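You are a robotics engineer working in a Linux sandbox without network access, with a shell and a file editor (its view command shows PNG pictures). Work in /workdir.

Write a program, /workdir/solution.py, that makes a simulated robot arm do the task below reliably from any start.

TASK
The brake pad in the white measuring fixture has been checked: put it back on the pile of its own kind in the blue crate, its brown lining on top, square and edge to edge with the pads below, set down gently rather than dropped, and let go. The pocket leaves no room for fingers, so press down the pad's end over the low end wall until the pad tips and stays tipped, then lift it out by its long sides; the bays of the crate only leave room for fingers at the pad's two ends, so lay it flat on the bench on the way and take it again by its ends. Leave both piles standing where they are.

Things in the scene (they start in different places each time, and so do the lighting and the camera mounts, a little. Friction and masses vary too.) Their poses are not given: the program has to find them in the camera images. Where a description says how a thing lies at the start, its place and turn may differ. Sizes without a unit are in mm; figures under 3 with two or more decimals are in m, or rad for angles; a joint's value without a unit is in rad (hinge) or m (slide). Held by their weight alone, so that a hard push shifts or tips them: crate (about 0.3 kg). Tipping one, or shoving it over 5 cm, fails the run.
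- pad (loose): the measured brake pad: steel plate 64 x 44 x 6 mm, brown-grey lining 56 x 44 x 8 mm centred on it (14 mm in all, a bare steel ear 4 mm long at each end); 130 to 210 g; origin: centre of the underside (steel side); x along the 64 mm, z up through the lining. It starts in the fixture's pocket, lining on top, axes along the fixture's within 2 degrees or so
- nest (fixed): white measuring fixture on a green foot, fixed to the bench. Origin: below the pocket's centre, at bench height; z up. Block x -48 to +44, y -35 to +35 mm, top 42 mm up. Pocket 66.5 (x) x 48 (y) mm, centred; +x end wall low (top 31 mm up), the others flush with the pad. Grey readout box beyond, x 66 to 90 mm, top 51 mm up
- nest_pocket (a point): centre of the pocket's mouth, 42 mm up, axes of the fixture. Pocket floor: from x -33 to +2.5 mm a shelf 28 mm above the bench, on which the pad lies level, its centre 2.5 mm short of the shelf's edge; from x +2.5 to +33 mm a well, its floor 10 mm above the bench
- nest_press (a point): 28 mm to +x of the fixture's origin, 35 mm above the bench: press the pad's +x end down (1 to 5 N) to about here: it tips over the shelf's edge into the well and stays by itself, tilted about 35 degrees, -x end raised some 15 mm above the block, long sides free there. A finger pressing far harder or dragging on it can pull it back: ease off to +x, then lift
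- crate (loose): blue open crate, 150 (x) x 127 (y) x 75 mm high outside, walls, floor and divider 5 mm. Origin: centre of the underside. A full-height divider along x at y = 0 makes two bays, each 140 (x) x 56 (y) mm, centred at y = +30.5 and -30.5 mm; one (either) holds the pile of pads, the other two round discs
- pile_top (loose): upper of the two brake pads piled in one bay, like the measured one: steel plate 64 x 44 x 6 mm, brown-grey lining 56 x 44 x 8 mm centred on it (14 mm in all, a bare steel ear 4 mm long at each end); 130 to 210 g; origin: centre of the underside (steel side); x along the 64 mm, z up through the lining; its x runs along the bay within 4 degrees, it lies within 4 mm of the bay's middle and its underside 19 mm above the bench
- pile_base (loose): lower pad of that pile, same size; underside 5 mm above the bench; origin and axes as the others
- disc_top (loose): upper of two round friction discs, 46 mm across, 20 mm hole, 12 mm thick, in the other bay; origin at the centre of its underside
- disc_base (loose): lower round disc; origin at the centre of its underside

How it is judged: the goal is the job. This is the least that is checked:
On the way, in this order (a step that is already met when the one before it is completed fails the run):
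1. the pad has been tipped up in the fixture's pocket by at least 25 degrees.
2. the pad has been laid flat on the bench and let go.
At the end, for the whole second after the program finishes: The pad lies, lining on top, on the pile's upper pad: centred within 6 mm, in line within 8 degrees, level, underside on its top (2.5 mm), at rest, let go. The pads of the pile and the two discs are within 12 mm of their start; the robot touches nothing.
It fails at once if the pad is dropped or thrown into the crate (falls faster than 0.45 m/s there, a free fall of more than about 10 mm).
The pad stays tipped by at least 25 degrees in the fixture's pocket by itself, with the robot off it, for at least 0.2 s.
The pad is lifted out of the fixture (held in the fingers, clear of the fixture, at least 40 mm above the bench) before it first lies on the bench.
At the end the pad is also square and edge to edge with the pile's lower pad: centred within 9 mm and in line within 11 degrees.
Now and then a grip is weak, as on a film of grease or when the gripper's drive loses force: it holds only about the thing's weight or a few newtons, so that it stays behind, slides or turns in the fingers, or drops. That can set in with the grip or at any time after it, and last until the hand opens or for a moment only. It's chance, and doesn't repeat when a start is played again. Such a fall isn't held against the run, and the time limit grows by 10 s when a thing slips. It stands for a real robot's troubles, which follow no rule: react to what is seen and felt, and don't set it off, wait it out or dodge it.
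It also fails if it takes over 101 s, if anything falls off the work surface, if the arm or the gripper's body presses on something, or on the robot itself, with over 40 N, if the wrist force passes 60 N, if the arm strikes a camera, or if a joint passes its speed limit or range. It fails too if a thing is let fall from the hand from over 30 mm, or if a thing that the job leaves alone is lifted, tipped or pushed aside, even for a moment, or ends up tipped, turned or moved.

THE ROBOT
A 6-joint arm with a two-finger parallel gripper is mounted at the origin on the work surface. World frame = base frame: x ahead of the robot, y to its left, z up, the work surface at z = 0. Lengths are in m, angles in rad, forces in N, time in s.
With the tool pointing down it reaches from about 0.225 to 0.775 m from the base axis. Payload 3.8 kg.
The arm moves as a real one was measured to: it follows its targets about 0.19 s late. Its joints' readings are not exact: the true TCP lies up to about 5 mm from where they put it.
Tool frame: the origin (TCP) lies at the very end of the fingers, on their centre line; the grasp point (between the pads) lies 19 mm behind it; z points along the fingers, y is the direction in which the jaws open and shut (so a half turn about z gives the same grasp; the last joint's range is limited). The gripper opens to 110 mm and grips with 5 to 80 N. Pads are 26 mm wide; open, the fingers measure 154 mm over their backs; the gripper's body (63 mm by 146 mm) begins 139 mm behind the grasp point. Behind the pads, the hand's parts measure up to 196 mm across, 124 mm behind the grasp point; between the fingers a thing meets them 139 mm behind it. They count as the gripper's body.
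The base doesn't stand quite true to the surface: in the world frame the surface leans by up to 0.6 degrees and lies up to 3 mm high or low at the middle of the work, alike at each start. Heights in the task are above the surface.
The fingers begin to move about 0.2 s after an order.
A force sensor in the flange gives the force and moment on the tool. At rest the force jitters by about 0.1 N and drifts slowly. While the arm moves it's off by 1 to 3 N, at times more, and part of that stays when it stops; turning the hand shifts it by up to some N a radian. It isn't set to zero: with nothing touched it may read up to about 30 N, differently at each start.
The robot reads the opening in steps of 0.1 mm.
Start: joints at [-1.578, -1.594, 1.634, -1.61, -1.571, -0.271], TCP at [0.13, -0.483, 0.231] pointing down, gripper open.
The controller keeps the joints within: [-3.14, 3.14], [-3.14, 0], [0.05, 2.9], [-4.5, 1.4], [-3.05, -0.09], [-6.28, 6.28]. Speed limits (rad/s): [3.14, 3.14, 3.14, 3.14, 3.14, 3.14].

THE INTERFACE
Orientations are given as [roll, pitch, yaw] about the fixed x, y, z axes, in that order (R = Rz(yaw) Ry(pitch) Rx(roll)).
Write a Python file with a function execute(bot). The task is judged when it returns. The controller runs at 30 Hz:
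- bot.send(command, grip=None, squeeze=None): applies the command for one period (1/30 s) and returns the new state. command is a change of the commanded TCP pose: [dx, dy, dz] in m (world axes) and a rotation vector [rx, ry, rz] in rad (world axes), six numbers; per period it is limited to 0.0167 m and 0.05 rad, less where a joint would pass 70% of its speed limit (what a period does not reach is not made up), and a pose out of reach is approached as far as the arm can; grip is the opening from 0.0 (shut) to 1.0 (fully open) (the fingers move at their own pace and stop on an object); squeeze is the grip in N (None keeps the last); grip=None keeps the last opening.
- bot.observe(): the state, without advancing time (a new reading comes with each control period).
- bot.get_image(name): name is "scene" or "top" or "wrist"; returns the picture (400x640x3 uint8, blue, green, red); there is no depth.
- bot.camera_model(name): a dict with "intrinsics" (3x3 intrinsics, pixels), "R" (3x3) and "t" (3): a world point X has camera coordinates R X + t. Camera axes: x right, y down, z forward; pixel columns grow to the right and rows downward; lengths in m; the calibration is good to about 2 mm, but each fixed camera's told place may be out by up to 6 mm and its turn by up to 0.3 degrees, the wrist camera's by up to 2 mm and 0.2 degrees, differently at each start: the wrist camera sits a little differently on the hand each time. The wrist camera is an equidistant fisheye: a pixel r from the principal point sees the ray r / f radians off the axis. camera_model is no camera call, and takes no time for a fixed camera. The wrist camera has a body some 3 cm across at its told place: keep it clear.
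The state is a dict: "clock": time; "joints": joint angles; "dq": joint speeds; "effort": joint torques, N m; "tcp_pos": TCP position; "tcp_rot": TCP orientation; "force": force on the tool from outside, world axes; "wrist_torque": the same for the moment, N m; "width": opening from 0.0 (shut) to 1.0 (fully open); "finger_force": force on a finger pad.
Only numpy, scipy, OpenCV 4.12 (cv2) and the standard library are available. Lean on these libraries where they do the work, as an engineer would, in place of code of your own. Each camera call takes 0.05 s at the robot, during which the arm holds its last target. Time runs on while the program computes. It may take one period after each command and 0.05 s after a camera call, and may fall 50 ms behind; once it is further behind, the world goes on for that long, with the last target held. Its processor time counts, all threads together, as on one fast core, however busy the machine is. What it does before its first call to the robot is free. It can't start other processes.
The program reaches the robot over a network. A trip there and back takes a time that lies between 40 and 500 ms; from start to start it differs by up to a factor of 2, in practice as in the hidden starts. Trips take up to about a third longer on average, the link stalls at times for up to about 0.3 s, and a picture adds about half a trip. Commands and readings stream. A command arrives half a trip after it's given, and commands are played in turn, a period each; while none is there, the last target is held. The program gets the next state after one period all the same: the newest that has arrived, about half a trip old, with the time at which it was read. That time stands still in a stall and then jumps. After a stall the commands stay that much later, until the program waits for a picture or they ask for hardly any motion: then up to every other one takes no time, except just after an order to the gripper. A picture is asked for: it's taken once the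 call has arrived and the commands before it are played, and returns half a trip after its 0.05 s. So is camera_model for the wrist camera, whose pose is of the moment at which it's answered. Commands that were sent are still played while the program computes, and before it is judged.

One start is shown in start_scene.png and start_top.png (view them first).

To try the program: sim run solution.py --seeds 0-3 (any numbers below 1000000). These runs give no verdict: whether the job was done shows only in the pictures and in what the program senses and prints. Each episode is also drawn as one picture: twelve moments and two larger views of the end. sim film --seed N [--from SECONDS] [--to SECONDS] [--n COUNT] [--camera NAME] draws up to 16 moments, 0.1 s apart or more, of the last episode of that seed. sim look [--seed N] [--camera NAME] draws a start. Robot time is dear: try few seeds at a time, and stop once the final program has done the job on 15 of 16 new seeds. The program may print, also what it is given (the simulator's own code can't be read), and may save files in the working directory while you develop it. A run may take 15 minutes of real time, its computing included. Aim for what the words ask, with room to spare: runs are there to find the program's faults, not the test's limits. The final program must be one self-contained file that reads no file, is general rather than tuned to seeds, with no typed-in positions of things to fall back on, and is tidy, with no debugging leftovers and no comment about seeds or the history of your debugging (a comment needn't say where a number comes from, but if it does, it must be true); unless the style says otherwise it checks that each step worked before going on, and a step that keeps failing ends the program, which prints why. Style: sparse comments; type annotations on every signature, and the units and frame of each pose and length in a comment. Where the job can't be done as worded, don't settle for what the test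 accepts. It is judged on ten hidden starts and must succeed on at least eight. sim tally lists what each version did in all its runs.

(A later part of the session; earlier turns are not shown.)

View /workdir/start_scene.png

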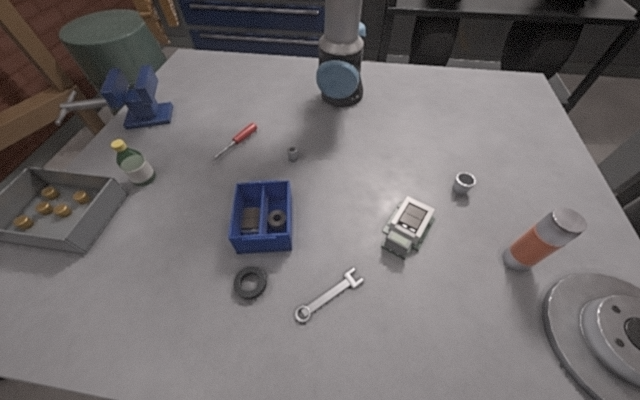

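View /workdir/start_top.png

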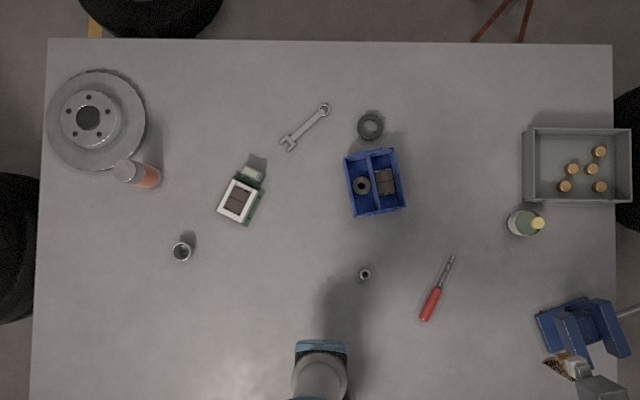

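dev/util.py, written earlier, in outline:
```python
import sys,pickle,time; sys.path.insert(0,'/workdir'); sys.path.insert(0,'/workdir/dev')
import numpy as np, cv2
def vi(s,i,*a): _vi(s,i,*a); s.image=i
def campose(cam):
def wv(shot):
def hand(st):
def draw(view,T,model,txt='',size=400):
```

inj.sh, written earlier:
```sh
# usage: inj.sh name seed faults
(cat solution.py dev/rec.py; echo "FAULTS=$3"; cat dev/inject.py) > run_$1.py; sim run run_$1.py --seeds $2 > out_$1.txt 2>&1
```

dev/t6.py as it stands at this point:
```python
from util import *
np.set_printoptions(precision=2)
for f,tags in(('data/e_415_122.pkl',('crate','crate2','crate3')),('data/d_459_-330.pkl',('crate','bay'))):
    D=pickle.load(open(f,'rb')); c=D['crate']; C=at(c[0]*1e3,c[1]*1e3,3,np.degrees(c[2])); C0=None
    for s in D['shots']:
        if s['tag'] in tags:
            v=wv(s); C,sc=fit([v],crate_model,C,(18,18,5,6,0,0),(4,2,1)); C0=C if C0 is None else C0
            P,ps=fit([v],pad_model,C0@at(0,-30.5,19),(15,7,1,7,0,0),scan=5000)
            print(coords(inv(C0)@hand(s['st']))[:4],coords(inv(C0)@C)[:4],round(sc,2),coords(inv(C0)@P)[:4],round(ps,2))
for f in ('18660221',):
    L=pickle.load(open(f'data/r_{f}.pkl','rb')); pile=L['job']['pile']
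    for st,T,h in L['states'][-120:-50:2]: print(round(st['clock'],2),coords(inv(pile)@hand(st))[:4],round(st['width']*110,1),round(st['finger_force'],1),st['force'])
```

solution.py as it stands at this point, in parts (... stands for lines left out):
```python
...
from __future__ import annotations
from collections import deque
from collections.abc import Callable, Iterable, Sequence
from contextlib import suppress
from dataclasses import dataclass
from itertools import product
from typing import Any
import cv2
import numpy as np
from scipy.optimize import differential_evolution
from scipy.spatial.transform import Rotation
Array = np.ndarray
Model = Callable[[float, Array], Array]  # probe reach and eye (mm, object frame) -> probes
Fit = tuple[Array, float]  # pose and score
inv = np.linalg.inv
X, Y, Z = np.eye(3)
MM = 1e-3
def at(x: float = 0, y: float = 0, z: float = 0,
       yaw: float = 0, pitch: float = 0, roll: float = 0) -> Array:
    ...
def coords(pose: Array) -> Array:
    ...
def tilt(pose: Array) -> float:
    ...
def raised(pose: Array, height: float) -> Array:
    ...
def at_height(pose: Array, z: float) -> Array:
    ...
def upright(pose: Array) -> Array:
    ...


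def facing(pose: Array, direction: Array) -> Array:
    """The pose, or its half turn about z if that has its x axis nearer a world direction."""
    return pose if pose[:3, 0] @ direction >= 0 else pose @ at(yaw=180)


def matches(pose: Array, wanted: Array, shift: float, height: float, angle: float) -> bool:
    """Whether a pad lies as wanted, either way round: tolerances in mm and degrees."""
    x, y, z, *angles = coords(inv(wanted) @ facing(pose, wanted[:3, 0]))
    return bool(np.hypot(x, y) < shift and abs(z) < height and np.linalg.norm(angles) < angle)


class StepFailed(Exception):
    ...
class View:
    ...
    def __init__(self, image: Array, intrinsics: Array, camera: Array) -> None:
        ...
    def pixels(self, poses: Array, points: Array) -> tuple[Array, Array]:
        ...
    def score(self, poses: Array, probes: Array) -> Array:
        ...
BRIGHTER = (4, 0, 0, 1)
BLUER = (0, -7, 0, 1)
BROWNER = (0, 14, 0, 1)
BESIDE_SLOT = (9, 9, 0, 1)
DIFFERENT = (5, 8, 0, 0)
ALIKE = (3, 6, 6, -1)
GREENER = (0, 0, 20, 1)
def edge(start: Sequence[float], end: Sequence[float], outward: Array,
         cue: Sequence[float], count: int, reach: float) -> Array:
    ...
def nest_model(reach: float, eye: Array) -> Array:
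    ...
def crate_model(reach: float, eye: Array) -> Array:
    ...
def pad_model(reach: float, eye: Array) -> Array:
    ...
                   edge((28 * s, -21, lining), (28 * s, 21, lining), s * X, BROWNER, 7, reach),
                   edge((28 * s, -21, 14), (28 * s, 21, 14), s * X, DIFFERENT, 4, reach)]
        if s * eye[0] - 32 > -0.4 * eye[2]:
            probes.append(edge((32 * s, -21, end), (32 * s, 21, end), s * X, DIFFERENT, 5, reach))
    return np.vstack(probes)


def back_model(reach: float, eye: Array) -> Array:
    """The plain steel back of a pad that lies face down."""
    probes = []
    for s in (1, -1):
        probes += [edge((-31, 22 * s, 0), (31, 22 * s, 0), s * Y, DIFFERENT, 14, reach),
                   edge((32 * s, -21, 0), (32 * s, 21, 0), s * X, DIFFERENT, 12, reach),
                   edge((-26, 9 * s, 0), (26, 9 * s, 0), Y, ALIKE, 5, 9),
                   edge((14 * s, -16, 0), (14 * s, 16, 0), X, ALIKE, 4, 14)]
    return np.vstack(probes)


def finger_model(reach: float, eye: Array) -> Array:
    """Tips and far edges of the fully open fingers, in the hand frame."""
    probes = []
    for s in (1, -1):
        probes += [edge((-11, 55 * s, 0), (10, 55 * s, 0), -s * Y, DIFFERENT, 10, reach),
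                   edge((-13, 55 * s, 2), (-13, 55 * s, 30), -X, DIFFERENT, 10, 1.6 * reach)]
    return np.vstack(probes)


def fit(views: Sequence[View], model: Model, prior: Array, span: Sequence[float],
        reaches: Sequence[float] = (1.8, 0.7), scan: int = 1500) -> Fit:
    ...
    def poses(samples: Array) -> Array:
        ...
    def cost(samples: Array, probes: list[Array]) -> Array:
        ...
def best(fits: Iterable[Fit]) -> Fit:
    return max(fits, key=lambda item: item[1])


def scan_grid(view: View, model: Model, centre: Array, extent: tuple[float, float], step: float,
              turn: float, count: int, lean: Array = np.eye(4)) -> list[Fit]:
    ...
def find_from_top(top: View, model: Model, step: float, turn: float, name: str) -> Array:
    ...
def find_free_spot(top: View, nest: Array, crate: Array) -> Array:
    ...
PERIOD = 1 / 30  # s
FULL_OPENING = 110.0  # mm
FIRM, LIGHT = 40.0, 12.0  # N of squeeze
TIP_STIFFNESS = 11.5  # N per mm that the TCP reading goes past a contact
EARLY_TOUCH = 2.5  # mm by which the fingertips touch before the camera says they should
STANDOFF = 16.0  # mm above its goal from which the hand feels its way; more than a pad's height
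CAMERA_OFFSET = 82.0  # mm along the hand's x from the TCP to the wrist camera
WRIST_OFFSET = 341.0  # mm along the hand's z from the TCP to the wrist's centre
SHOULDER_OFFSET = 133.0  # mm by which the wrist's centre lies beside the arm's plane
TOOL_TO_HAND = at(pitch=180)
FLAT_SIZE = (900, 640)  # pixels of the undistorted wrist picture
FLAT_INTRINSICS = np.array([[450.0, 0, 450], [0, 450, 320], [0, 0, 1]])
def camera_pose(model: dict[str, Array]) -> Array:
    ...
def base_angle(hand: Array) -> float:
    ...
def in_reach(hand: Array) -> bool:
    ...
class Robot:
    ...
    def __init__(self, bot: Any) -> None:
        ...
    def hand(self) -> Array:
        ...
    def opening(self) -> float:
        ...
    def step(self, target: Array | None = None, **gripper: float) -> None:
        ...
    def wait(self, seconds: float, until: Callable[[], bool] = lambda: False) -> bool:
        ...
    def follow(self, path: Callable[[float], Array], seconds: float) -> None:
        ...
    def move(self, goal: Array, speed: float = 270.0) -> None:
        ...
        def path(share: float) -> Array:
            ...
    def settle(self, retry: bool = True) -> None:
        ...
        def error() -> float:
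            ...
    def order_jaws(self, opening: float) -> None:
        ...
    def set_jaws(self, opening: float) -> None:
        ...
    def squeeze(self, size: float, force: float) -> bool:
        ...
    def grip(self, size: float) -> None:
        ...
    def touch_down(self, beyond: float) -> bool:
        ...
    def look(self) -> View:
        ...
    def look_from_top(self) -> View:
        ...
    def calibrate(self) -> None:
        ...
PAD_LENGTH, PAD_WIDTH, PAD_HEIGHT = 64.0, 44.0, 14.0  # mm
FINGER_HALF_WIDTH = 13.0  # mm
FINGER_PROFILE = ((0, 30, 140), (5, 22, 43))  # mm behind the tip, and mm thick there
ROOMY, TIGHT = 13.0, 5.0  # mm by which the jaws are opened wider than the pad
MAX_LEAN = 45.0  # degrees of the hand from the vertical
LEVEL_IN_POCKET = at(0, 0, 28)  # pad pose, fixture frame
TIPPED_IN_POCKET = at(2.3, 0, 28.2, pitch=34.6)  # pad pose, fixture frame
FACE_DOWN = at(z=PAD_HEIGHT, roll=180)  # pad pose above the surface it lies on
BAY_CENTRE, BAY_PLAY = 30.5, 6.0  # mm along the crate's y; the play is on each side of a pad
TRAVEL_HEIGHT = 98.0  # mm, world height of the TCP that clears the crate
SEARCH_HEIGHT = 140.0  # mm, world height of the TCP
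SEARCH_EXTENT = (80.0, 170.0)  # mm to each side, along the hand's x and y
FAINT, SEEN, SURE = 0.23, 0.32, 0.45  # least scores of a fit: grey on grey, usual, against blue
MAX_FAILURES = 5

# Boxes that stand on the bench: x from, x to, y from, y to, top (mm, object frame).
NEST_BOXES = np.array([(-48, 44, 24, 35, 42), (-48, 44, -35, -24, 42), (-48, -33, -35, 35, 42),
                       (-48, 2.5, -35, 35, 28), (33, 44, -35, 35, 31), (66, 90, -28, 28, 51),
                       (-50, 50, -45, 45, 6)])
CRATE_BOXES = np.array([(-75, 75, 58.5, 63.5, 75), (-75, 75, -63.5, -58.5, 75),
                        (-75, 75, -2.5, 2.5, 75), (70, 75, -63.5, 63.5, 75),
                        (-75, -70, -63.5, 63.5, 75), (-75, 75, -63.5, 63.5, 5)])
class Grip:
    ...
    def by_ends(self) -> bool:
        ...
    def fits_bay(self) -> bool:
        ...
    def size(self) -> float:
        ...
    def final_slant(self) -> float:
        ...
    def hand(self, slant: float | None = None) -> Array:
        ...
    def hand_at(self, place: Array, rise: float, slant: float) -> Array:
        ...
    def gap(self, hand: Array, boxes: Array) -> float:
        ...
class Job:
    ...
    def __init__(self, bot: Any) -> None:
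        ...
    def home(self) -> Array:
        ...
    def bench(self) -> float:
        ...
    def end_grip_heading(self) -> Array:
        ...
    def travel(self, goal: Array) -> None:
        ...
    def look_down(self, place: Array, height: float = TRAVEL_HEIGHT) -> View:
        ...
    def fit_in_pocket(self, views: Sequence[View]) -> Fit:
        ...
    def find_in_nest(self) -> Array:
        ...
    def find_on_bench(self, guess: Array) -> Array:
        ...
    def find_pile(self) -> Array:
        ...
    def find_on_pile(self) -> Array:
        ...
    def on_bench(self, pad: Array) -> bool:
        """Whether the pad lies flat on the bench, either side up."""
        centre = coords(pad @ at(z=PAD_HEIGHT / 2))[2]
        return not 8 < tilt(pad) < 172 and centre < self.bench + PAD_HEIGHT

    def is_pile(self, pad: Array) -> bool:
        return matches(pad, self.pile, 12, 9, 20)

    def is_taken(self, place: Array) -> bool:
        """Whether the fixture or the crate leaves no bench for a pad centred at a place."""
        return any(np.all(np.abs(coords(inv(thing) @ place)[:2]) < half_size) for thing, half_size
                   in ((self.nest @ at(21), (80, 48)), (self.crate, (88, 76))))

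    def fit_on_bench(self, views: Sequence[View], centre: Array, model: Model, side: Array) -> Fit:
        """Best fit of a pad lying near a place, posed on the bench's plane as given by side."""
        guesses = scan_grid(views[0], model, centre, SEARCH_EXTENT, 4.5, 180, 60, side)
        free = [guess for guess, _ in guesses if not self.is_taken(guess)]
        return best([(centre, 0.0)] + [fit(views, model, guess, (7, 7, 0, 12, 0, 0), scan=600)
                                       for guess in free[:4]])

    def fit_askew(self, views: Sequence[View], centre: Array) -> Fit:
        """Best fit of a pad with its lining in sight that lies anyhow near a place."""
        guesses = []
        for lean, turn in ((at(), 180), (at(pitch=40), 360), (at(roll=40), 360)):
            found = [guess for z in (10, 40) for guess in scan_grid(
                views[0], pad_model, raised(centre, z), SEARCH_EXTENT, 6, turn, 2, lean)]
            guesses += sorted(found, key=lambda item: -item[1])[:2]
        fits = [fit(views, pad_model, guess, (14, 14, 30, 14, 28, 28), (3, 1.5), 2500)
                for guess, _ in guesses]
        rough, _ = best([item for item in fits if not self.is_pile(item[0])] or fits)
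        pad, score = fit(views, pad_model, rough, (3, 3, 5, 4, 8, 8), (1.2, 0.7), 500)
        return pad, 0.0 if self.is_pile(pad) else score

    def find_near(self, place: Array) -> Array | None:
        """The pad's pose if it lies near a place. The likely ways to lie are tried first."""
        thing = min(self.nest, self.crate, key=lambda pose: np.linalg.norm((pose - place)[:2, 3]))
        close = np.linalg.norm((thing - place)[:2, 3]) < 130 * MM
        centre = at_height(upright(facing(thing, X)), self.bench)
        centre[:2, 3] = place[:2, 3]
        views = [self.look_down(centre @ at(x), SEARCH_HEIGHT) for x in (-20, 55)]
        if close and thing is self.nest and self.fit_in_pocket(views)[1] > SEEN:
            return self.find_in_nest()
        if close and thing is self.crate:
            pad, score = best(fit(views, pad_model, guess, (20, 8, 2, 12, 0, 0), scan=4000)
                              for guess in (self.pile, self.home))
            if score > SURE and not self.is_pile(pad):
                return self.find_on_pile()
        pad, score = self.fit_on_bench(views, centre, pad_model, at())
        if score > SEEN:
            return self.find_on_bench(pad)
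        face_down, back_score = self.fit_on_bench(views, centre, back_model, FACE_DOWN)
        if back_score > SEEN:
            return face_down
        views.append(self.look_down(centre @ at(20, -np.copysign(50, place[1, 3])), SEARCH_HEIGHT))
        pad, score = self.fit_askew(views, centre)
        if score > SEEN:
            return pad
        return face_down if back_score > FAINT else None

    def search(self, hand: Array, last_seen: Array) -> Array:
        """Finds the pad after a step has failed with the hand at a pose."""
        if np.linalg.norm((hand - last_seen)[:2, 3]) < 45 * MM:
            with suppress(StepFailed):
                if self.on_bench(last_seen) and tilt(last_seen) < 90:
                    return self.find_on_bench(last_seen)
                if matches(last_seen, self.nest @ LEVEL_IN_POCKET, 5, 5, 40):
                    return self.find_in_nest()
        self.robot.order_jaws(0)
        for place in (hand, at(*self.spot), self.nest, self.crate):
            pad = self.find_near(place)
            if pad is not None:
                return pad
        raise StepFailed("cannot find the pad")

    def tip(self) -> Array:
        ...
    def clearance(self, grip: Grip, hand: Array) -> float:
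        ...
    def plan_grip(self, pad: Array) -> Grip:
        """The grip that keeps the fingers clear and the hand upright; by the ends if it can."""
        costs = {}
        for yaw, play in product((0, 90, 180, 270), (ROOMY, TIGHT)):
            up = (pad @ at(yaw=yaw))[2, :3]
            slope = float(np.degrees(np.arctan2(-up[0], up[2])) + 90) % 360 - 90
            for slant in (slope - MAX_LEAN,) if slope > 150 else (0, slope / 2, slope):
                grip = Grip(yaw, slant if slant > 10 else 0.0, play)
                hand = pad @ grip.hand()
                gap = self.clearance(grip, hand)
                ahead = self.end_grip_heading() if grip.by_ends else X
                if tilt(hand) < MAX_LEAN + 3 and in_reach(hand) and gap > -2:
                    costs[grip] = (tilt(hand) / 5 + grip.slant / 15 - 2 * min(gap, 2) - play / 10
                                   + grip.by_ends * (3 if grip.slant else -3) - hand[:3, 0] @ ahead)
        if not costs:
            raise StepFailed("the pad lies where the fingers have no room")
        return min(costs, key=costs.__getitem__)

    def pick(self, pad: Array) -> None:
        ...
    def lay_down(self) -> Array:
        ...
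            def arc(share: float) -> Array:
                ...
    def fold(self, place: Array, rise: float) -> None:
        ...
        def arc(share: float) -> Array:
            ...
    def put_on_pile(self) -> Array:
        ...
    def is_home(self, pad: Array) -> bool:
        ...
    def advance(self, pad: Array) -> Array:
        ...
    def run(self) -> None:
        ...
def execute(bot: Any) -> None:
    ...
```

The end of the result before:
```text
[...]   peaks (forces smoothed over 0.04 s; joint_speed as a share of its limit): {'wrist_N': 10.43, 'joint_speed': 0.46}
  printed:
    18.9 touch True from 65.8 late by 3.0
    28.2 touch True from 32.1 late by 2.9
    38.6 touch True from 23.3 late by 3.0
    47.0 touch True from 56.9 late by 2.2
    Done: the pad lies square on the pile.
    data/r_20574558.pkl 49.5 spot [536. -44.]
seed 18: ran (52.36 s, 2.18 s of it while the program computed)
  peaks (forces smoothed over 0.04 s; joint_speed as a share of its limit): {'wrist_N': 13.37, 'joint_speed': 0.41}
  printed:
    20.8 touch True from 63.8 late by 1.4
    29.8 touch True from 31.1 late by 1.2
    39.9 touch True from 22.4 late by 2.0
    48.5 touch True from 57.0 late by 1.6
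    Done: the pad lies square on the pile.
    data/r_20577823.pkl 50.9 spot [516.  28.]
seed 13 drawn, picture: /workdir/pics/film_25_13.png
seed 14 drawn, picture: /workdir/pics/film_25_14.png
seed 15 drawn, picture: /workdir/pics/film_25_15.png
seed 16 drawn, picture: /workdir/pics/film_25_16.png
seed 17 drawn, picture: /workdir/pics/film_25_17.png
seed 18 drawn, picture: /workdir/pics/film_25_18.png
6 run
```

```bash
cd /workdir; python3 - <<'E'
import sys; sys.path.insert(0,'dev')
from util import *
L=pickle.load(open('data/r_20499538.pkl','rb'))
for st,T,h in L['states'][::2]:
    if 39<st['clock']<41.7 or 49<st['clock']<50.5: print(round(st['clock'],2),coords(hand(st))[:3],round(st['width']*110,1),round(st['finger_force'],1),st['force'])
L=pickle.load(open('data/r_20394016.pkl','rb'))
sheet([cv2.resize(v[0][50:450,250:650],None,fx=1.5,fy=1.5) for v in L['views'][5:8]],3)
E
```

View /workdir/m.png

```text
39.02 [428.6  67.    3.7] 77.0 5.3 [-0.7  2.3  9.6]
39.09 [428.6  67.    3.7] 77.0 5.1 [-0.8  2.5  8.7]
39.15 [428.5  67.1   4.1] 77.0 2.2 [0.9 2.9 3.2]
39.21 [428.4  67.1   4.4] 77.0 0.3 [ 2.9  2.9 -0.3]
39.29 [428.4  67.1   4.9] 77.0 0.0 [ 3.2  2.7 -0.4]
39.35 [428.4  67.1   5. ] 77.0 0.0 [ 3.2  2.5 -0.6]
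39.42 [428.4  67.1   5.1] 77.0 0.0 [ 3.2  2.7 -0.8]
39.48 [428.4  67.1   5.2] 67.9 0.0 [ 3.2  3.  -0.7]
39.54 [428.3  67.1   5.2] 61.4 12.0 [ 3.4  2.7 -1.2]
39.62 [428.3  67.1   5.2] 61.4 12.0 [ 3.6  2.5 -1.6]
39.69 [428.3  67.1   5.2] 60.8 11.6 [ 3.4  2.6 -1.1]
39.76 [428.3  67.1   5.2] 60.8 11.6 [ 3.4  2.4 -1.1]
39.81 [428.3  67.1   5.2] 60.8 11.6 [ 3.5  2.4 -1. ]
39.89 [428.3  67.1   5.2] 60.8 11.6 [ 3.3  2.3 -1.2]
39.96 [428.3  67.1   5.2] 60.8 11.6 [ 3.5  2.4 -1. ]
40.02 [428.3  67.1   5.2] 60.8 11.6 [ 3.6  2.6 -1.2]
40.09 [428.3  67.1   5.2] 60.8 11.6 [ 3.3  2.4 -1.2]
40.15 [428.3  67.1   5.2] 60.8 11.6 [ 3.5  2.3 -1.1]
40.23 [428.3  67.1   5.2] 60.8 11.6 [ 3.6  2.6 -1.3]
40.27 [428.3  67.1   5.2] 60.8 11.6 [ 3.5  2.6 -1.2]
40.36 [428.3  67.1   5.2] 60.8 11.6 [ 3.4  2.7 -1.2]
40.42 [428.3  67.1   5.2] 60.8 11.6 [ 3.3  2.6 -1.2]
40.49 [428.3  67.1   5.2] 60.8 11.6 [ 3.5  2.6 -1.1]
40.56 [428.3  67.1   5.2] 60.8 11.6 [ 3.5  2.6 -1.4]
40.6 [428.3  67.1   5.2] 60.8 11.6 [ 3.5  2.5 -1.1]
40.69 [428.3  67.1   5.2] 60.8 11.6 [ 3.4  2.5 -1.1]
40.76 [428.3  67.1   5.2] 60.8 11.6 [ 3.4  2.7 -1.2]
40.82 [428.3  67.1   5.2] 60.8 11.6 [ 3.5  2.5 -1.1]
40.88 [428.3  67.1   5.2] 60.8 11.6 [ 3.3  2.5 -1.2]
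40.96 [428.3  67.1   5.2] 60.8 11.6 [ 3.4  2.6 -1.1]
41.02 [428.3  67.1   5.2] 60.8 11.6 [ 3.7  2.6 -1. ]
41.09 [428.3  67.1   5.2] 60.8 11.6 [ 3.4  2.6 -1.1]
41.15 [428.3  67.1   5.2] 60.8 11.6 [ 3.5  2.6 -1.2]
41.23 [428.3  67.1   5.2] 60.8 11.6 [ 3.5  2.7 -1. ]
41.29 [428.3  67.1   5.2] 60.8 11.6 [ 3.4  2.7 -1.2]
41.36 [428.3  67.1   5.2] 60.8 11.6 [ 3.5  2.8 -1.1]
41.42 [428.3  67.1   5.3] 63.8 0.3 [ 3.4  2.8 -1. ]
41.49 [428.3  67.1   5.3] 73.6 0.0 [ 3.4  2.9 -1. ]
41.56 [428.3  67.1   5.3] 76.1 0.0 [ 3.3  2.8 -1. ]
41.62 [428.3  67.1   5.3] 76.7 0.0 [ 3.5  2.5 -1. ]
41.69 [428.3  67.1   5.3] 77.0 0.0 [ 3.3  2.8 -0.8]
49.06 [428.2  65.6   3.4] 77.0 2.5 [2.3 3.4 3.8]
49.12 [428.2  65.6   3.8] 77.0 1.3 [2.9 3.3 1.7]
49.19 [428.1  65.7   4.3] 77.0 0.3 [ 3.2  3.5 -0.4]
49.25 [428.1  65.7   4.5] 77.0 0.0 [ 2.9  3.4 -1. ]
49.33 [428.1  65.7   4.7] 77.0 0.0 [ 3.   3.4 -1.6]
49.39 [428.1  65.7   4.8] 77.0 0.0 [ 2.9  3.2 -1.6]
49.46 [428.1  65.7   4.9] 77.0 0.0 [ 2.8  3.1 -1.7]
49.52 [428.1  65.7   4.9] 65.5 1.1 [ 3.   2.8 -2. ]
49.59 [428.   65.7   4.9] 60.8 12.0 [ 2.8  2.9 -1.2]
49.65 [428.   65.7   4.9] 60.8 12.0 [ 3.   2.7 -1.2]
49.71 [428.   65.7   4.9] 60.8 12.0 [ 2.8  2.7 -1.5]
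49.79 [428.1  65.7   4.9] 60.8 12.0 [ 3.   2.8 -1.3]
49.86 [428.   65.6   4.9] 56.5 40.0 [ 3.1  2.5 -1.4]
49.92 [428.   65.6   4.9] 56.4 40.0 [ 2.7  2.5 -1. ]
49.99 [428.   65.6   4.9] 56.4 40.0 [ 2.9  2.5 -1.3]
50.04 [428.   65.6   4.9] 56.4 40.0 [ 2.9  2.4 -1.1]
50.11 [428.   65.6   4.9] 56.4 40.0 [ 2.8  2.6 -1.4]
50.19 [428.   65.6   5. ] 56.4 40.0 [ 3.1  3.  -2.4]
50.26 [427.9  65.7   5.4] 56.3 40.0 [ 3.5  3.1 -2.7]
50.33 [427.9  65.7   6.3] 56.3 40.0 [ 3.   2.9 -3.2]
50.39 [427.9  65.7   7.9] 56.3 40.0 [ 2.7  3.7 -3.2]
50.45 [427.9  65.7   9.6] 56.3 40.0 [ 2.9  2.3 -3.1]
```

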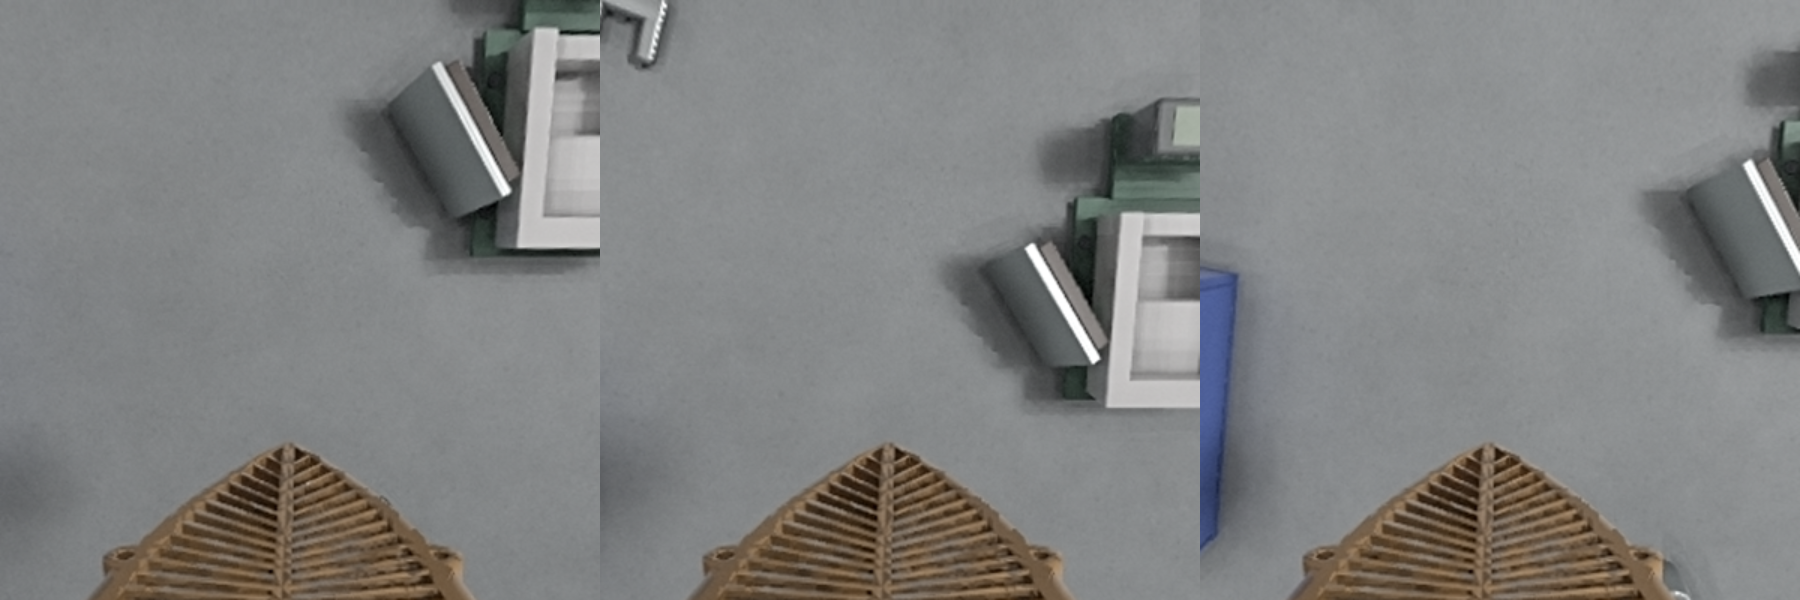

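```bash
cd /workdir; python3 - <<'E'
s=open('solution.py').read()
def rep(a,b):
    global s
    assert s.count(a)==1,(s.count(a),a)
    s=s.replace(a,b)
def between(a,b,new):
    global s
    i=s.index(a); j=s.index(b,i); s=s[:i]+new+s[j:]
between("def back_model","def finger_model",'''def back_model(reach: float, eye: Array) -> Array:
    """The pad from behind: its plain steel back, and the lining's sides where they show."""
    probes = []
    for s in (1, -1):
        probes += [edge((-31, 22 * s, 0), (31, 22 * s, 0), s * Y, DIFFERENT, 14, reach),
                   edge((32 * s, -21, 0), (32 * s, 21, 0), s * X, DIFFERENT, 12, reach),
                   edge((-26, 9 * s, 0), (26, 9 * s, 0), Y, ALIKE, 5, 9),
                   edge((14 * s, -16, 0), (14 * s, 16, 0), X, ALIKE, 4, 14)]
        if s * eye[1] > 0.5 * abs(eye[2]):
            probes += [edge((-27, 22 * s, 6), (27, 22 * s, 6), -Z, BROWNER, 14, reach),
                       edge((-27, 22 * s, 14), (27, 22 * s, 14), Z, BROWNER, 14, reach)]
        if s * eye[0] > 0.8 * abs(eye[2]):
            probes.append(edge((28 * s, -21, 14), (28 * s, 21, 14), Z, BROWNER, 14, reach))
    return np.vstack(probes)


''')
between("    def fit_askew","    def find_near",'''    def fit_askew(self, views: Sequence[View], centre: Array, model: Model,
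                  leans: Sequence[Array]) -> Fit:
        """Best fit of a pad that lies anyhow near a place, starting from some ways to lean."""
        guesses = []
        for lean in leans:
            found = [guess for z in (15, 40) for guess in scan_grid(
                views[0], model, raised(centre, z), SEARCH_EXTENT, 6, 360, 2, lean)]
            guesses += sorted(found, key=lambda item: -item[1])[:3]
        fits = [fit(views, model, guess, (14, 14, 25, 14, 25, 25), (3, 1.5), 2500)
                for guess, _ in guesses]
        rough, _ = best([item for item in fits if not self.is_pile(item[0])] or fits)
        pad, score = fit(views, model, rough, (3, 3, 5, 4, 8, 8), (1.2, 0.7), 500)
        return pad, 0.0 if self.is_pile(pad) else score

''')
open('solution.py','w').write(s)
E
cat > dev/t9.py <<'E'
from util import *
o=[]
for f,ids in (('20394016',(5,6,7)),('20394016',(8,9,10)),('20094474',(6,7,8)),('18936030',(4,5)),('19183376',(8,9))):
    L=pickle.load(open(f'data/r_{f}.pkl','rb')); V=[View(*L['views'][i][:3]) for i in ids]
    j=Job.__new__(Job); j.nest=L['job']['nest']; j.crate=L['job']['crate']; j.pile=L['job'].get('pile',at())
    c=at_height(L['views'][ids[0]][4]@at(82+20),j.bench)
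    for m,leans in((back_model,[at(roll=125),at(pitch=135)]),):
        t=time.process_time(); T,s=j.fit_askew(V,c,m,leans); print(f,ids,round(s,2),coords(inv(j.nest)@T),round(tilt(T)),round(time.process_time()-t,2))
        o.append(draw(V[0],T,m,f'{s:.2f}'));o.append(draw(V[1],T,m))
sheet(o,4)
E
OMP_NUM_THREADS=1 python3 dev/t9.py
```

View /workdir/m.png

```text
20394016 (5, 6, 7) 0.25 [ -1.   67.3  27.3  32.5   1.1 110.4] 110 3.9
20394016 (8, 9, 10) 0.24 [-51.5 325.2  43.4 169.6   1.  106.3] 106 3.83
20094474 (6, 7, 8) 0.41 [ 113.7 -420.9   31.8    2.2   18.2  170.2] 159 3.09
18936030 (4, 5) 0.32 [  -3.2   -1.6   50.8 -179.1   16.2 -178.4] 164 2.91
19183376 (8, 9) 0.21 [ -21.8  -12.3   47.8 -177.9   27.1 -177. ] 153 3.18
```

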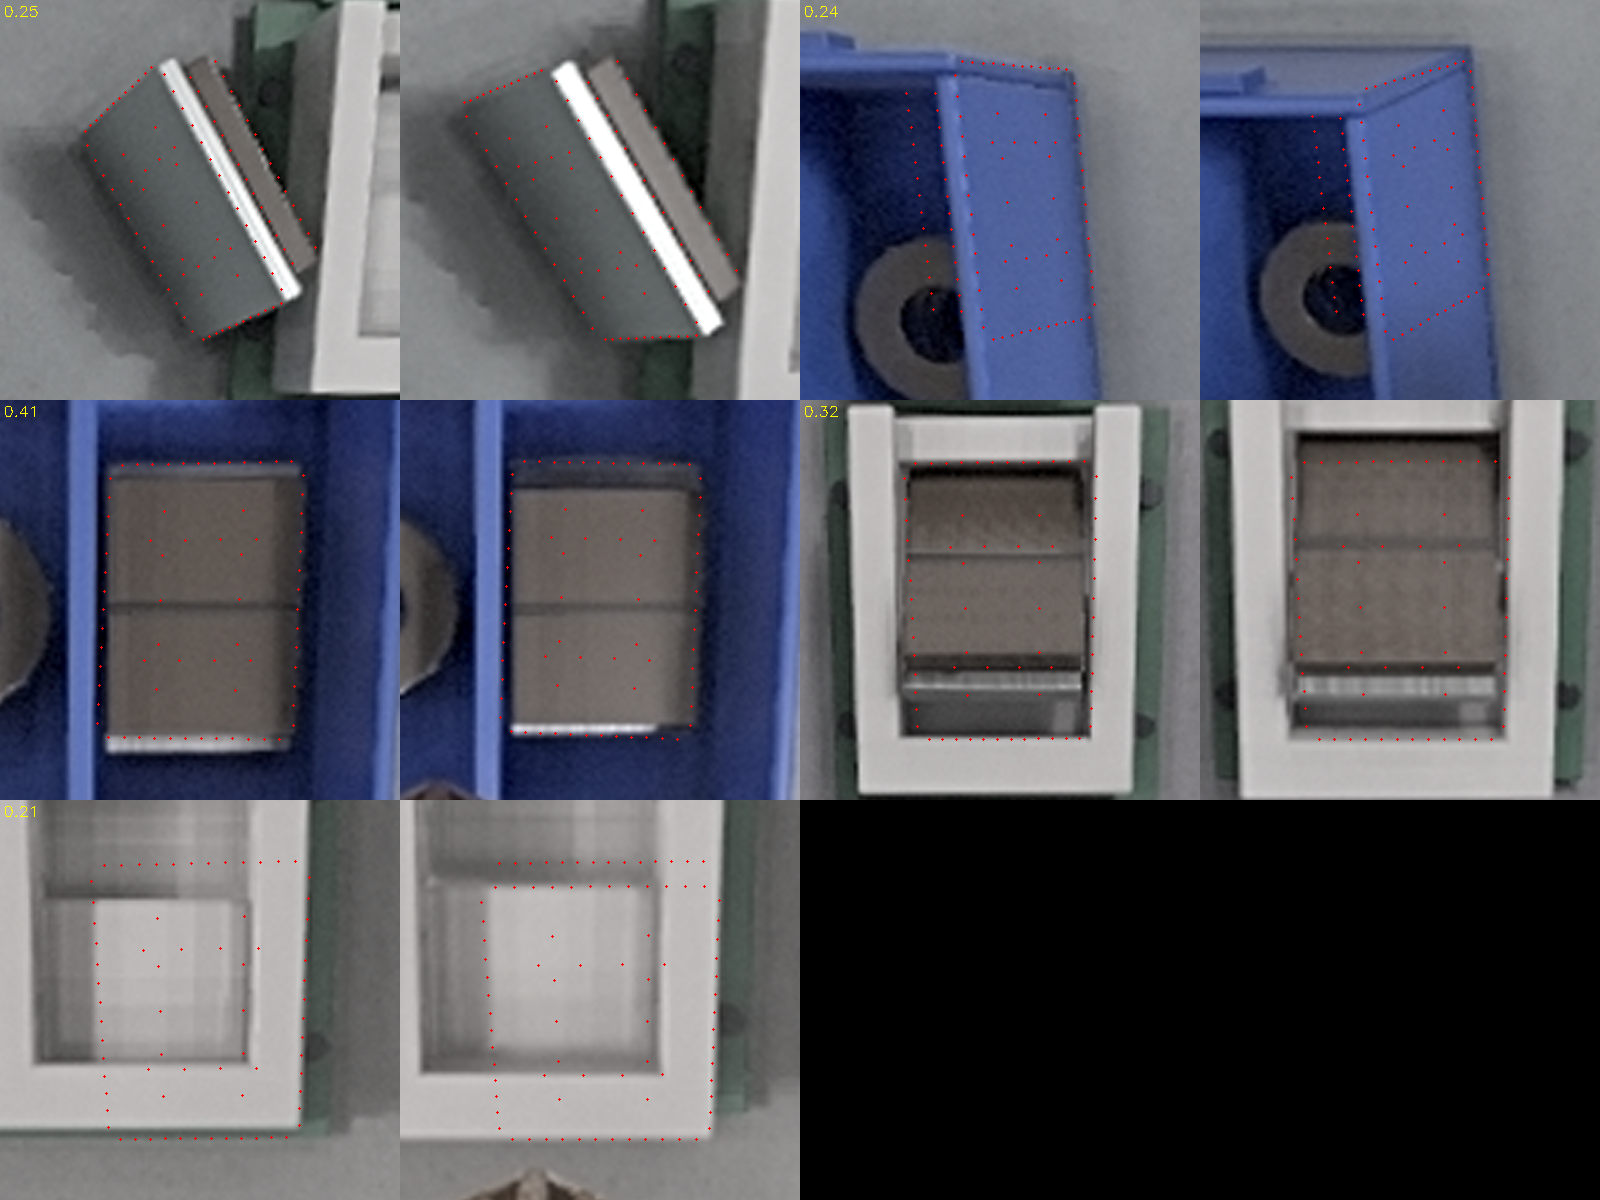

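```bash
cd /workdir; python3 - <<'E'
s=open('solution.py').read()
def rep(a,b):
    global s
    assert s.count(a)==1,(s.count(a),a)
    s=s.replace(a,b)
def between(a,b,new):
    global s
    i=s.index(a); j=s.index(b,i); s=s[:i]+new+s[j:]
between("    def is_taken","    def search(",'''    def in_crate(self, pad: Array) -> bool:
        return bool(np.all(np.abs(coords(inv(self.crate) @ pad)[:2]) < (84, 72)))

    def off_bench(self, pad: Array) -> bool:
        """Whether the pad is over the fixture or the crate."""
        x, y = coords(inv(self.nest) @ pad)[:2]
        return (-58 < x < 100 and abs(y) < 46) or self.in_crate(pad)

    def fit_on_bench(self, views: Sequence[View], centre: Array, model: Model, side: Array) -> Fit:
        """Best fit of a pad that lies near a place, posed on the bench's plane as side says."""
        guesses = scan_grid(views[0], model, centre, SEARCH_EXTENT, 4.5, 180, 60, side)
        free = [guess for guess, _ in guesses if not self.off_bench(guess)]
        return best(fit(views, model, guess, (7, 7, 0, 12, 0, 0), scan=600) for guess in free[:4])

    def fit_askew(self, views: Sequence[View], centre: Array, model: Model,
                  leans: Sequence[Array], ruled_out: Callable[[Array], bool]) -> Fit:
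        """Best fit of a pad that lies anyhow near a place, starting from some ways to lean."""
        fits = []
        for lean, z in product(leans, (18, 40)):
            guesses = scan_grid(views[0], model, raised(centre, z), SEARCH_EXTENT, 6, 360, 30, lean)
            fits += [fit(views, model, guess, (14, 14, 25, 14, 25, 25), (3, 1.5), 2500)
                     for guess in [pose for pose, _ in guesses if not ruled_out(pose)][:1]]
        rough, _ = best(item for item in fits if not ruled_out(item[0]))
        pad, score = fit(views, model, rough, (3, 3, 5, 4, 8, 8), (1.2, 0.7), 500)
        return pad, 0.0 if ruled_out(pad) else score

    def find_near(self, place: Array) -> Array | None:
        """The pad's pose if it lies near a place. The likely ways to lie are tried first."""
        thing = min(self.nest, self.crate, key=lambda pose: distance(pose, place))
        centre = at_height(upright(facing(thing, X)), self.bench)
        centre[:2, 3] = place[:2, 3]
        views = [self.look_down(centre @ at(x), SEARCH_HEIGHT) for x in (-20, 55)]
        if distance(self.nest, place) < 130 and self.fit_in_pocket(views)[1] > SEEN:
            return self.find_in_nest()
        if distance(self.crate, place) < 130:
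            pad, score = best(fit(views, pad_model, guess, (20, 8, 2, 12, 0, 0), scan=4000)
                              for guess in (self.pile, self.home))
            if score > SURE and not self.is_pile(pad):
                return self.find_on_pile()
        pad, score = self.fit_on_bench(views, centre, pad_model, at())
        if score > SEEN:
            return self.find_on_bench(pad)
        face_down, back_score = self.fit_on_bench(views, centre, back_model, FACE_DOWN)
        if back_score > SEEN:
            return face_down
        views.append(self.look_down(centre @ at(20, -np.copysign(50, place[1, 3])), SEARCH_HEIGHT))
        pad, score = self.fit_askew(views, centre, pad_model,
                                    (at(), at(pitch=40), at(roll=40)), self.is_pile)
        if score > (SURE if self.in_crate(pad) else SEEN):
            return pad
        if back_score > FAINT:
            return face_down
        pad, score = self.fit_askew(views, centre, back_model,
                                    (at(roll=95), at(roll=130), at(pitch=135)), self.off_bench)
        return pad if score > FAINT else None

''')
rep("return max(fits, key=lambda item: item[1])","return max(fits, key=lambda item: item[1], default=(np.eye(4), 0.0))")
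rep("def matches(",'''def distance(a: Array, b: Array) -> float:
    """Horizontal distance between two poses in mm."""
    return float(np.linalg.norm((a - b)[:2, 3]) / MM)


def matches(''')
rep("np.linalg.norm((hand - last_seen)[:2, 3]) < 45 * MM","distance(hand, last_seen) < 45")
rep("(slope - MAX_LEAN,) if slope > 150 else (0, slope / 2, slope):","(0, slope / 2, min(slope, 90 + MAX_LEAN)):")
rep("FAINT, SEEN, SURE = 0.23","FAINT, SEEN, SURE = 0.22")
open('solution.py','w').write(s)
E
cat > dev/t9.py <<'E'
from util import *
o=[]
class R: target=np.eye(4)
for f,ids in (('20394016',(5,6,7)),('20394016',(8,9,10)),('20094474',(6,7,8)),('18936030',(4,5)),('18997985',(4,5)),('19183376',(8,9)),('19183376',(4,5)),('19183376',(10,11))):
    L=pickle.load(open(f'data/r_{f}.pkl','rb')); V=[View(*L['views'][i][:3]) for i in ids]
    j=Job.__new__(Job); j.robot=R; j.nest=L['job']['nest']; j.crate=L['job']['crate']; j.pile=L['job'].get('pile',at(585,199,24,20) if f=='19183376' else at())
    c=at_height(L['views'][ids[0]][4]@at(82+20),j.bench); print(f,ids)
    for m,leans,ro in((pad_model,(at(), at(pitch=40), at(roll=40)),j.is_pile),(back_model,[at(roll=95),at(roll=130),at(pitch=135)],j.off_bench),):
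        t=time.process_time(); T,s=j.fit_askew(V,c,m,leans,ro); print('  ',m.__name__,round(s,2),coords(inv(j.nest)@T),round(tilt(T)),round(time.process_time()-t,2))
        if s>.22:
            try: g=j.plan_grip(T); print('     ',g,coords(inv(j.nest)@T@g.hand()),j.clearance(g,T@g.hand()))
            except StepFailed as e: print('     ',e)
E
OMP_NUM_THREADS=1 python3 dev/t9.py
```

```text
20394016 (5, 6, 7)
   pad_model 0.29 [ 24.5  38.6  28.2 -84.5  14.3   9.8] 17 3.52
      Grip(yaw=0, slant=14.50379036650152, play=13.0) [ 22.2  48.9  38.5 -86.9   0.    9.5] -0.8775248889145146
   back_model 0.25 [ -1.1  67.3  27.3  32.5   1.1 110.5] 110 3.49
      Grip(yaw=270, slant=110.45549850301768, play=5.0) [ -1.5  68.2  32.4 -57.5   0.   -1.1] 0.9551545264239252
20394016 (8, 9, 10)
   pad_model 0.32 [-81.2 357.2  16.3  88.8   3.7  16.1] 17 4.03
      the pad lies where the fingers have no room
   back_model 0.25 [ -0.4  67.1  26.9  32.6   0.9 110. ] 110 3.87
      Grip(yaw=270, slant=109.97709328039875, play=5.0) [ -0.9  68.   32.1 -57.4   0.   -0.9] 0.7828155680005295
20094474 (6, 7, 8)
   pad_model 0.38 [ 108.2 -369.4   17.5  105.7   46.9   -9. ] 48 4.05
      the pad lies where the fingers have no room
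   back_model 0.01 [-391.  -288.    -1.9   25.9   -6.4    1.7] 7 2.82
18936030 (4, 5)
   pad_model 0.39 [ 2.   2.7 30.6  3.1 32.3  4.6] 33 4.77
      Grip(yaw=0, slant=32.347054619112214, play=13.0) [-3.1  1.7 44.9  0.7  0.   3.9] 0.6866811276074145
   back_model 0.0 [-597.7   41.2   -0.5  -30.2    1.3    7.3] 7 2.72
18997985 (4, 5)
   pad_model 0.45 [ 2.2 -0.9 31.7  1.6 36.3  2.5] 36 3.48
      Grip(yaw=0, slant=36.29019982794861, play=13.0) [-1.6 -1.5 46.7  0.1 -0.   2. ] 3.520105753737738
   back_model 0.02 [-435.8 -131.    -9.8  -13.4    7.5   -1.8] 8 2.21
19183376 (8, 9)
   pad_model 0.24 [  0.3  -1.4  12.9 179.9 -16.2  -4.9] 17 3.74
      the pad lies where the fingers have no room
   back_model 0.17 [ 74.9  69.7   6.4  58.3  34.4 177.1] 146 3.7
19183376 (4, 5)
   pad_model 0.25 [24.4  8.   7.7 90.2 17.  -5.6] 18 3.77
      the pad lies where the fingers have no room
   back_model 0.34 [ 83.6  61.1  12.7 -29.6  -2.2 158.9] 159 3.63
      Grip(yaw=270, slant=135.0, play=13.0) [  82.1   58.6   12.9 -118.6   23.9    2.4] 3.519854311313537
19183376 (10, 11)
   pad_model 0.38 [111.5 414.7   8.3 -92.1 -11.7  -4.4] 12 2.7
      Grip(yaw=0, slant=0.0, play=13.0) [111.6 414.9   9.3 -92.1 -11.7  -4.4] 1.4471109668785402
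   back_model 0.17 [ 117.7  313.6    1.3 -179.2   19.   125.6] 123 1.86
```

```bash
cd /workdir; python3 - <<'E'
s=open('solution.py').read()
s=s.replace("if score > (SURE if self.in_crate(pad) else SEEN):","if score > (SURE if self.in_crate(pad) else SEEN + 0.03):")
open('solution.py','w').write(s)
E
bash dev/inj.sh D 12 "[('lay_down',False,'dn>5',-1.1,22)]"
bash dev/inj.sh F 19 "[('lay_down',False,'dn>60',-1.15,9),('put_on_pile',True,'dc<45 and z<52',1,8)]"
cat out_D.txt out_F.txt | grep -v " fit [ncf]"
```

```text
seed 12: ran (95.27 s, 12.28 s of it while the program computed)
  peaks (forces smoothed over 0.04 s; joint_speed as a share of its limit): {'wrist_N': 11.67, 'joint_speed': 0.48}
  printed:
    5.8 fit pad_model [486.5 232.6  25.9 -18.9   0.    0. ] d [-0.6  0.4  1.  -1.6  0.   0. ] 0.66
    5.8 fit pad_model [473.9 176.7  24.2 -17.    0.    0. ] d [ 4.   4.3 -0.6  0.3  0.   0. ] 0.33
    8.4 fit pad_model [ 508.7 -201.1   34.6   -7.8    0.     0. ] d [ 0.3 -1.7  1.  -0.7  0.   0. ] 0.5
    8.4 fit pad_model [ 508.7 -200.9   36.4   -7.6   37.5   -0.3] d [-3.2 -1.6  1.  -0.4  2.9  0. ] 0.25
    8.4 >> tip 
    13.8 fit pad_model [ 509.2 -200.    33.7   -7.5    0.     0. ] d [ 0.9 -0.8  1.  -0.5  0.   0. ] 0.3
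    13.8 fit pad_model [ 510.8 -201.6   31.6   -9.3   32.9   -1.3] d [ 1.  -2.1 -0.9 -2.  -1.7  0. ] 0.5
    13.8 >> pick Grip(yaw=0, slant=34.599999999999994, play=13.0)
    19.0 touch True from 63.7 late by 1.4
    21.1 >> lay_down 
    21.2 ** inject lay_down dn>5 -1.1 [ 503.5 -198.3  115.3   -7.    -0.     0. ]
         weak 40.7089592760181 39.957827646285295
         weak 40.7089592760181 39.95782736688852
         weak 40.7089592760181 39.95788989588618
         weak 42.85819004524887 2.327066590078175
         weak 42.85819004524887 0.4049346805550158
         weak 42.85819004524887 0.0
    At 22.3 s: the pad slipped out of the fingers
    22.4 >> search 
    25.9    fit_on_bench [ 529.1 -152.6    5.3  107.6    0.     0. ] 0.23
    25.9    fit_on_bench [ 517.3 -143.2   19.3   17.7    0.   180. ] 0.19
    27.9    fit_askew [ 534.5 -176.2   38.4   79.8   44.5   -3.6] 0.28
    27.9    fit_askew [ 515.3 -132.4   32.9   17.3    1.2  117.2] 0.3
    27.9 >> pick Grip(yaw=270, slant=117.16223201352872, play=13.0)
    39.8 touch False from 53.2 late by 6.0
    At 39.8 s: did not feel the surface beside the pad
    40.3 >> search 
    44.2    fit_on_bench [ 528.8 -144.8    5.3  107.6    0.     0. ] 0.23
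    44.2    fit_on_bench [ 513.9 -134.    19.3   15.7    0.   180. ] 0.16
    46.2    fit_askew [ 528.1 -165.4   54.    87.8   20.2   18.6] 0.26
    46.2    fit_askew [ 514.4 -132.4   32.5   17.6    0.4  117.8] 0.28
    46.2 >> pick Grip(yaw=270, slant=117.80105639611125, play=5.0)
    57.2 touch False from 52.7 late by 0.0
    59.2 >> lay_down 
    59.3 >> fold 
    64.3 touch True from 45.5 late by -1.8
    71.3 touch True from 18.7 late by -0.6
    76.9 fit pad_model [493.9  -1.9   5.3  17.6   0.    0. ] d [ -1.2 -10.    0.   -0.    0.    0. ] 0.43
    76.9 >> pick Grip(yaw=90, slant=0.0, play=13.0)
    82.5 touch True from 22.3 late by 2.3
    84.7 >> put_on_pile 
    91.2 touch True from 56.9 late by 2.0
    93.8 fit pad_model [484.9 231.5  40.8 -18.6   0.    0. ] d [-1.2 -1.6  1.   0.2  0.   0. ] 0.67
    Done: the pad lies square on the pile.
    data/r_20895975.pkl 93.8 spot [492.   8.]
seed 12 drawn, picture: /workdir/pics/film_26_12.png
1 run
seed 19: ran (89.35 s, 5.55 s of it while the program computed)
  peaks (forces smoothed over 0.04 s; joint_speed as a share of its limit): {'wrist_N': 15.65, 'joint_speed': 0.48}
  printed:
    5.3 fit pad_model [ 575.  -209.    25.2 -160.5    0.     0. ] d [-8.8 -1.   1.  -1.2  0.   0. ] 0.62
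    5.3 fit pad_model [ 539.5 -164.6   25.2 -158.3    0.     0. ] d [8.6 5.9 1.  1.  0.  0. ] 0.32
    7.5 fit pad_model [534.9 108.2  31.5 -10.1   0.    0. ] d [-0.9  0.4 -1.   1.1  0.   0. ] 0.43
    7.5 fit pad_model [535.9 108.8  35.5 -12.2  35.7  -0.5] d [-3.6  1.2  1.  -0.8  1.1  0. ] 0.22
    7.5 >> tip 
    12.9 fit pad_model [536.7 108.1  33.8 -13.    0.    0. ] d [ 1.   0.6  1.  -1.7  0.   0. ] 0.27
    12.9 fit pad_model [538.1 107.6  34.1 -11.7  34.6  -0.3] d [-0.5  0.4  1.  -0.4 -0.   0. ] 0.46
    12.9 >> pick Grip(yaw=0, slant=34.599999999999994, play=13.0)
    18.1 touch True from 63.8 late by 1.3
    20.4 >> lay_down 
    21.0 ** inject lay_down dn>60 -1.15 [472.9 100.7 108.4 -29.3 -13.8  -0. ]
         weak 40.7089592760181 39.99651063233614
         weak 40.7089592760181 39.995802473276854
         weak 40.7089592760181 39.99543031677604
    At 21.8 s: the pad slipped out of the fingers
    21.8 >> search 
    25.5    fit_on_bench [349.2 127.5   5.  141.7   0.    0. ] 0.21
    25.5    fit_on_bench [374.7 106.9  19.  140.6   0.  180. ] 0.31
    27.3    fit_askew [345.8 130.1   7.3 -38.2  17.4   0.8] 0.22
    27.3 >> pick Grip(yaw=0, slant=135.0, play=13.0)
    35.1 touch False from 32.1 late by 0.0
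    At 37.4 s: bad grip: 41.3 mm at 9 N
    37.9 >> search 
    41.4    fit_on_bench [349.3 127.8   5.  140.3   0.    0. ] 0.22
    41.4    fit_on_bench [374.7 106.8  19.  140.5   0.  180. ] 0.34
    41.4 >> pick Grip(yaw=0, slant=135.0, play=13.0)
    47.9 touch False from 32.1 late by 0.0
    50.3 >> lay_down 
    50.3 >> fold 
    57.1 touch True from 62.8 late by 0.2
    63.9 touch True from 19.4 late by -0.6
    67.6 fit pad_model [383.1  94.8   5.  -54.5   0.    0. ] d [11.6  0.4  0.  -0.   0.   0. ] 0.43
    67.6 >> pick Grip(yaw=270, slant=0.0, play=13.0)
    73.2 touch True from 22.0 late by 1.9
    75.6 >> put_on_pile 
    79.4 ** inject put_on_pile dc<45 and z<52 1 [ 575.  -209.    52.   -70.5    0.     0. ]
         weak 56.38570135746606 39.9998315423727
         weak 56.38570135746606 39.9996355175972
    At 80.1 s: the pad slipped out of the fingers
    80.5 >> search 
    87.9 fit pad_model [ 575.5 -208.4   40.2 -160.1    0.     0. ] d [-0.7 -0.4  1.   0.4  0.   0. ] 0.65
    Done: the pad lies square on the pile.
    data/r_21058084.pkl 87.9 spot [376. 104.]
seed 19 drawn, picture: /workdir/pics/film_27_19.png
1 run
```

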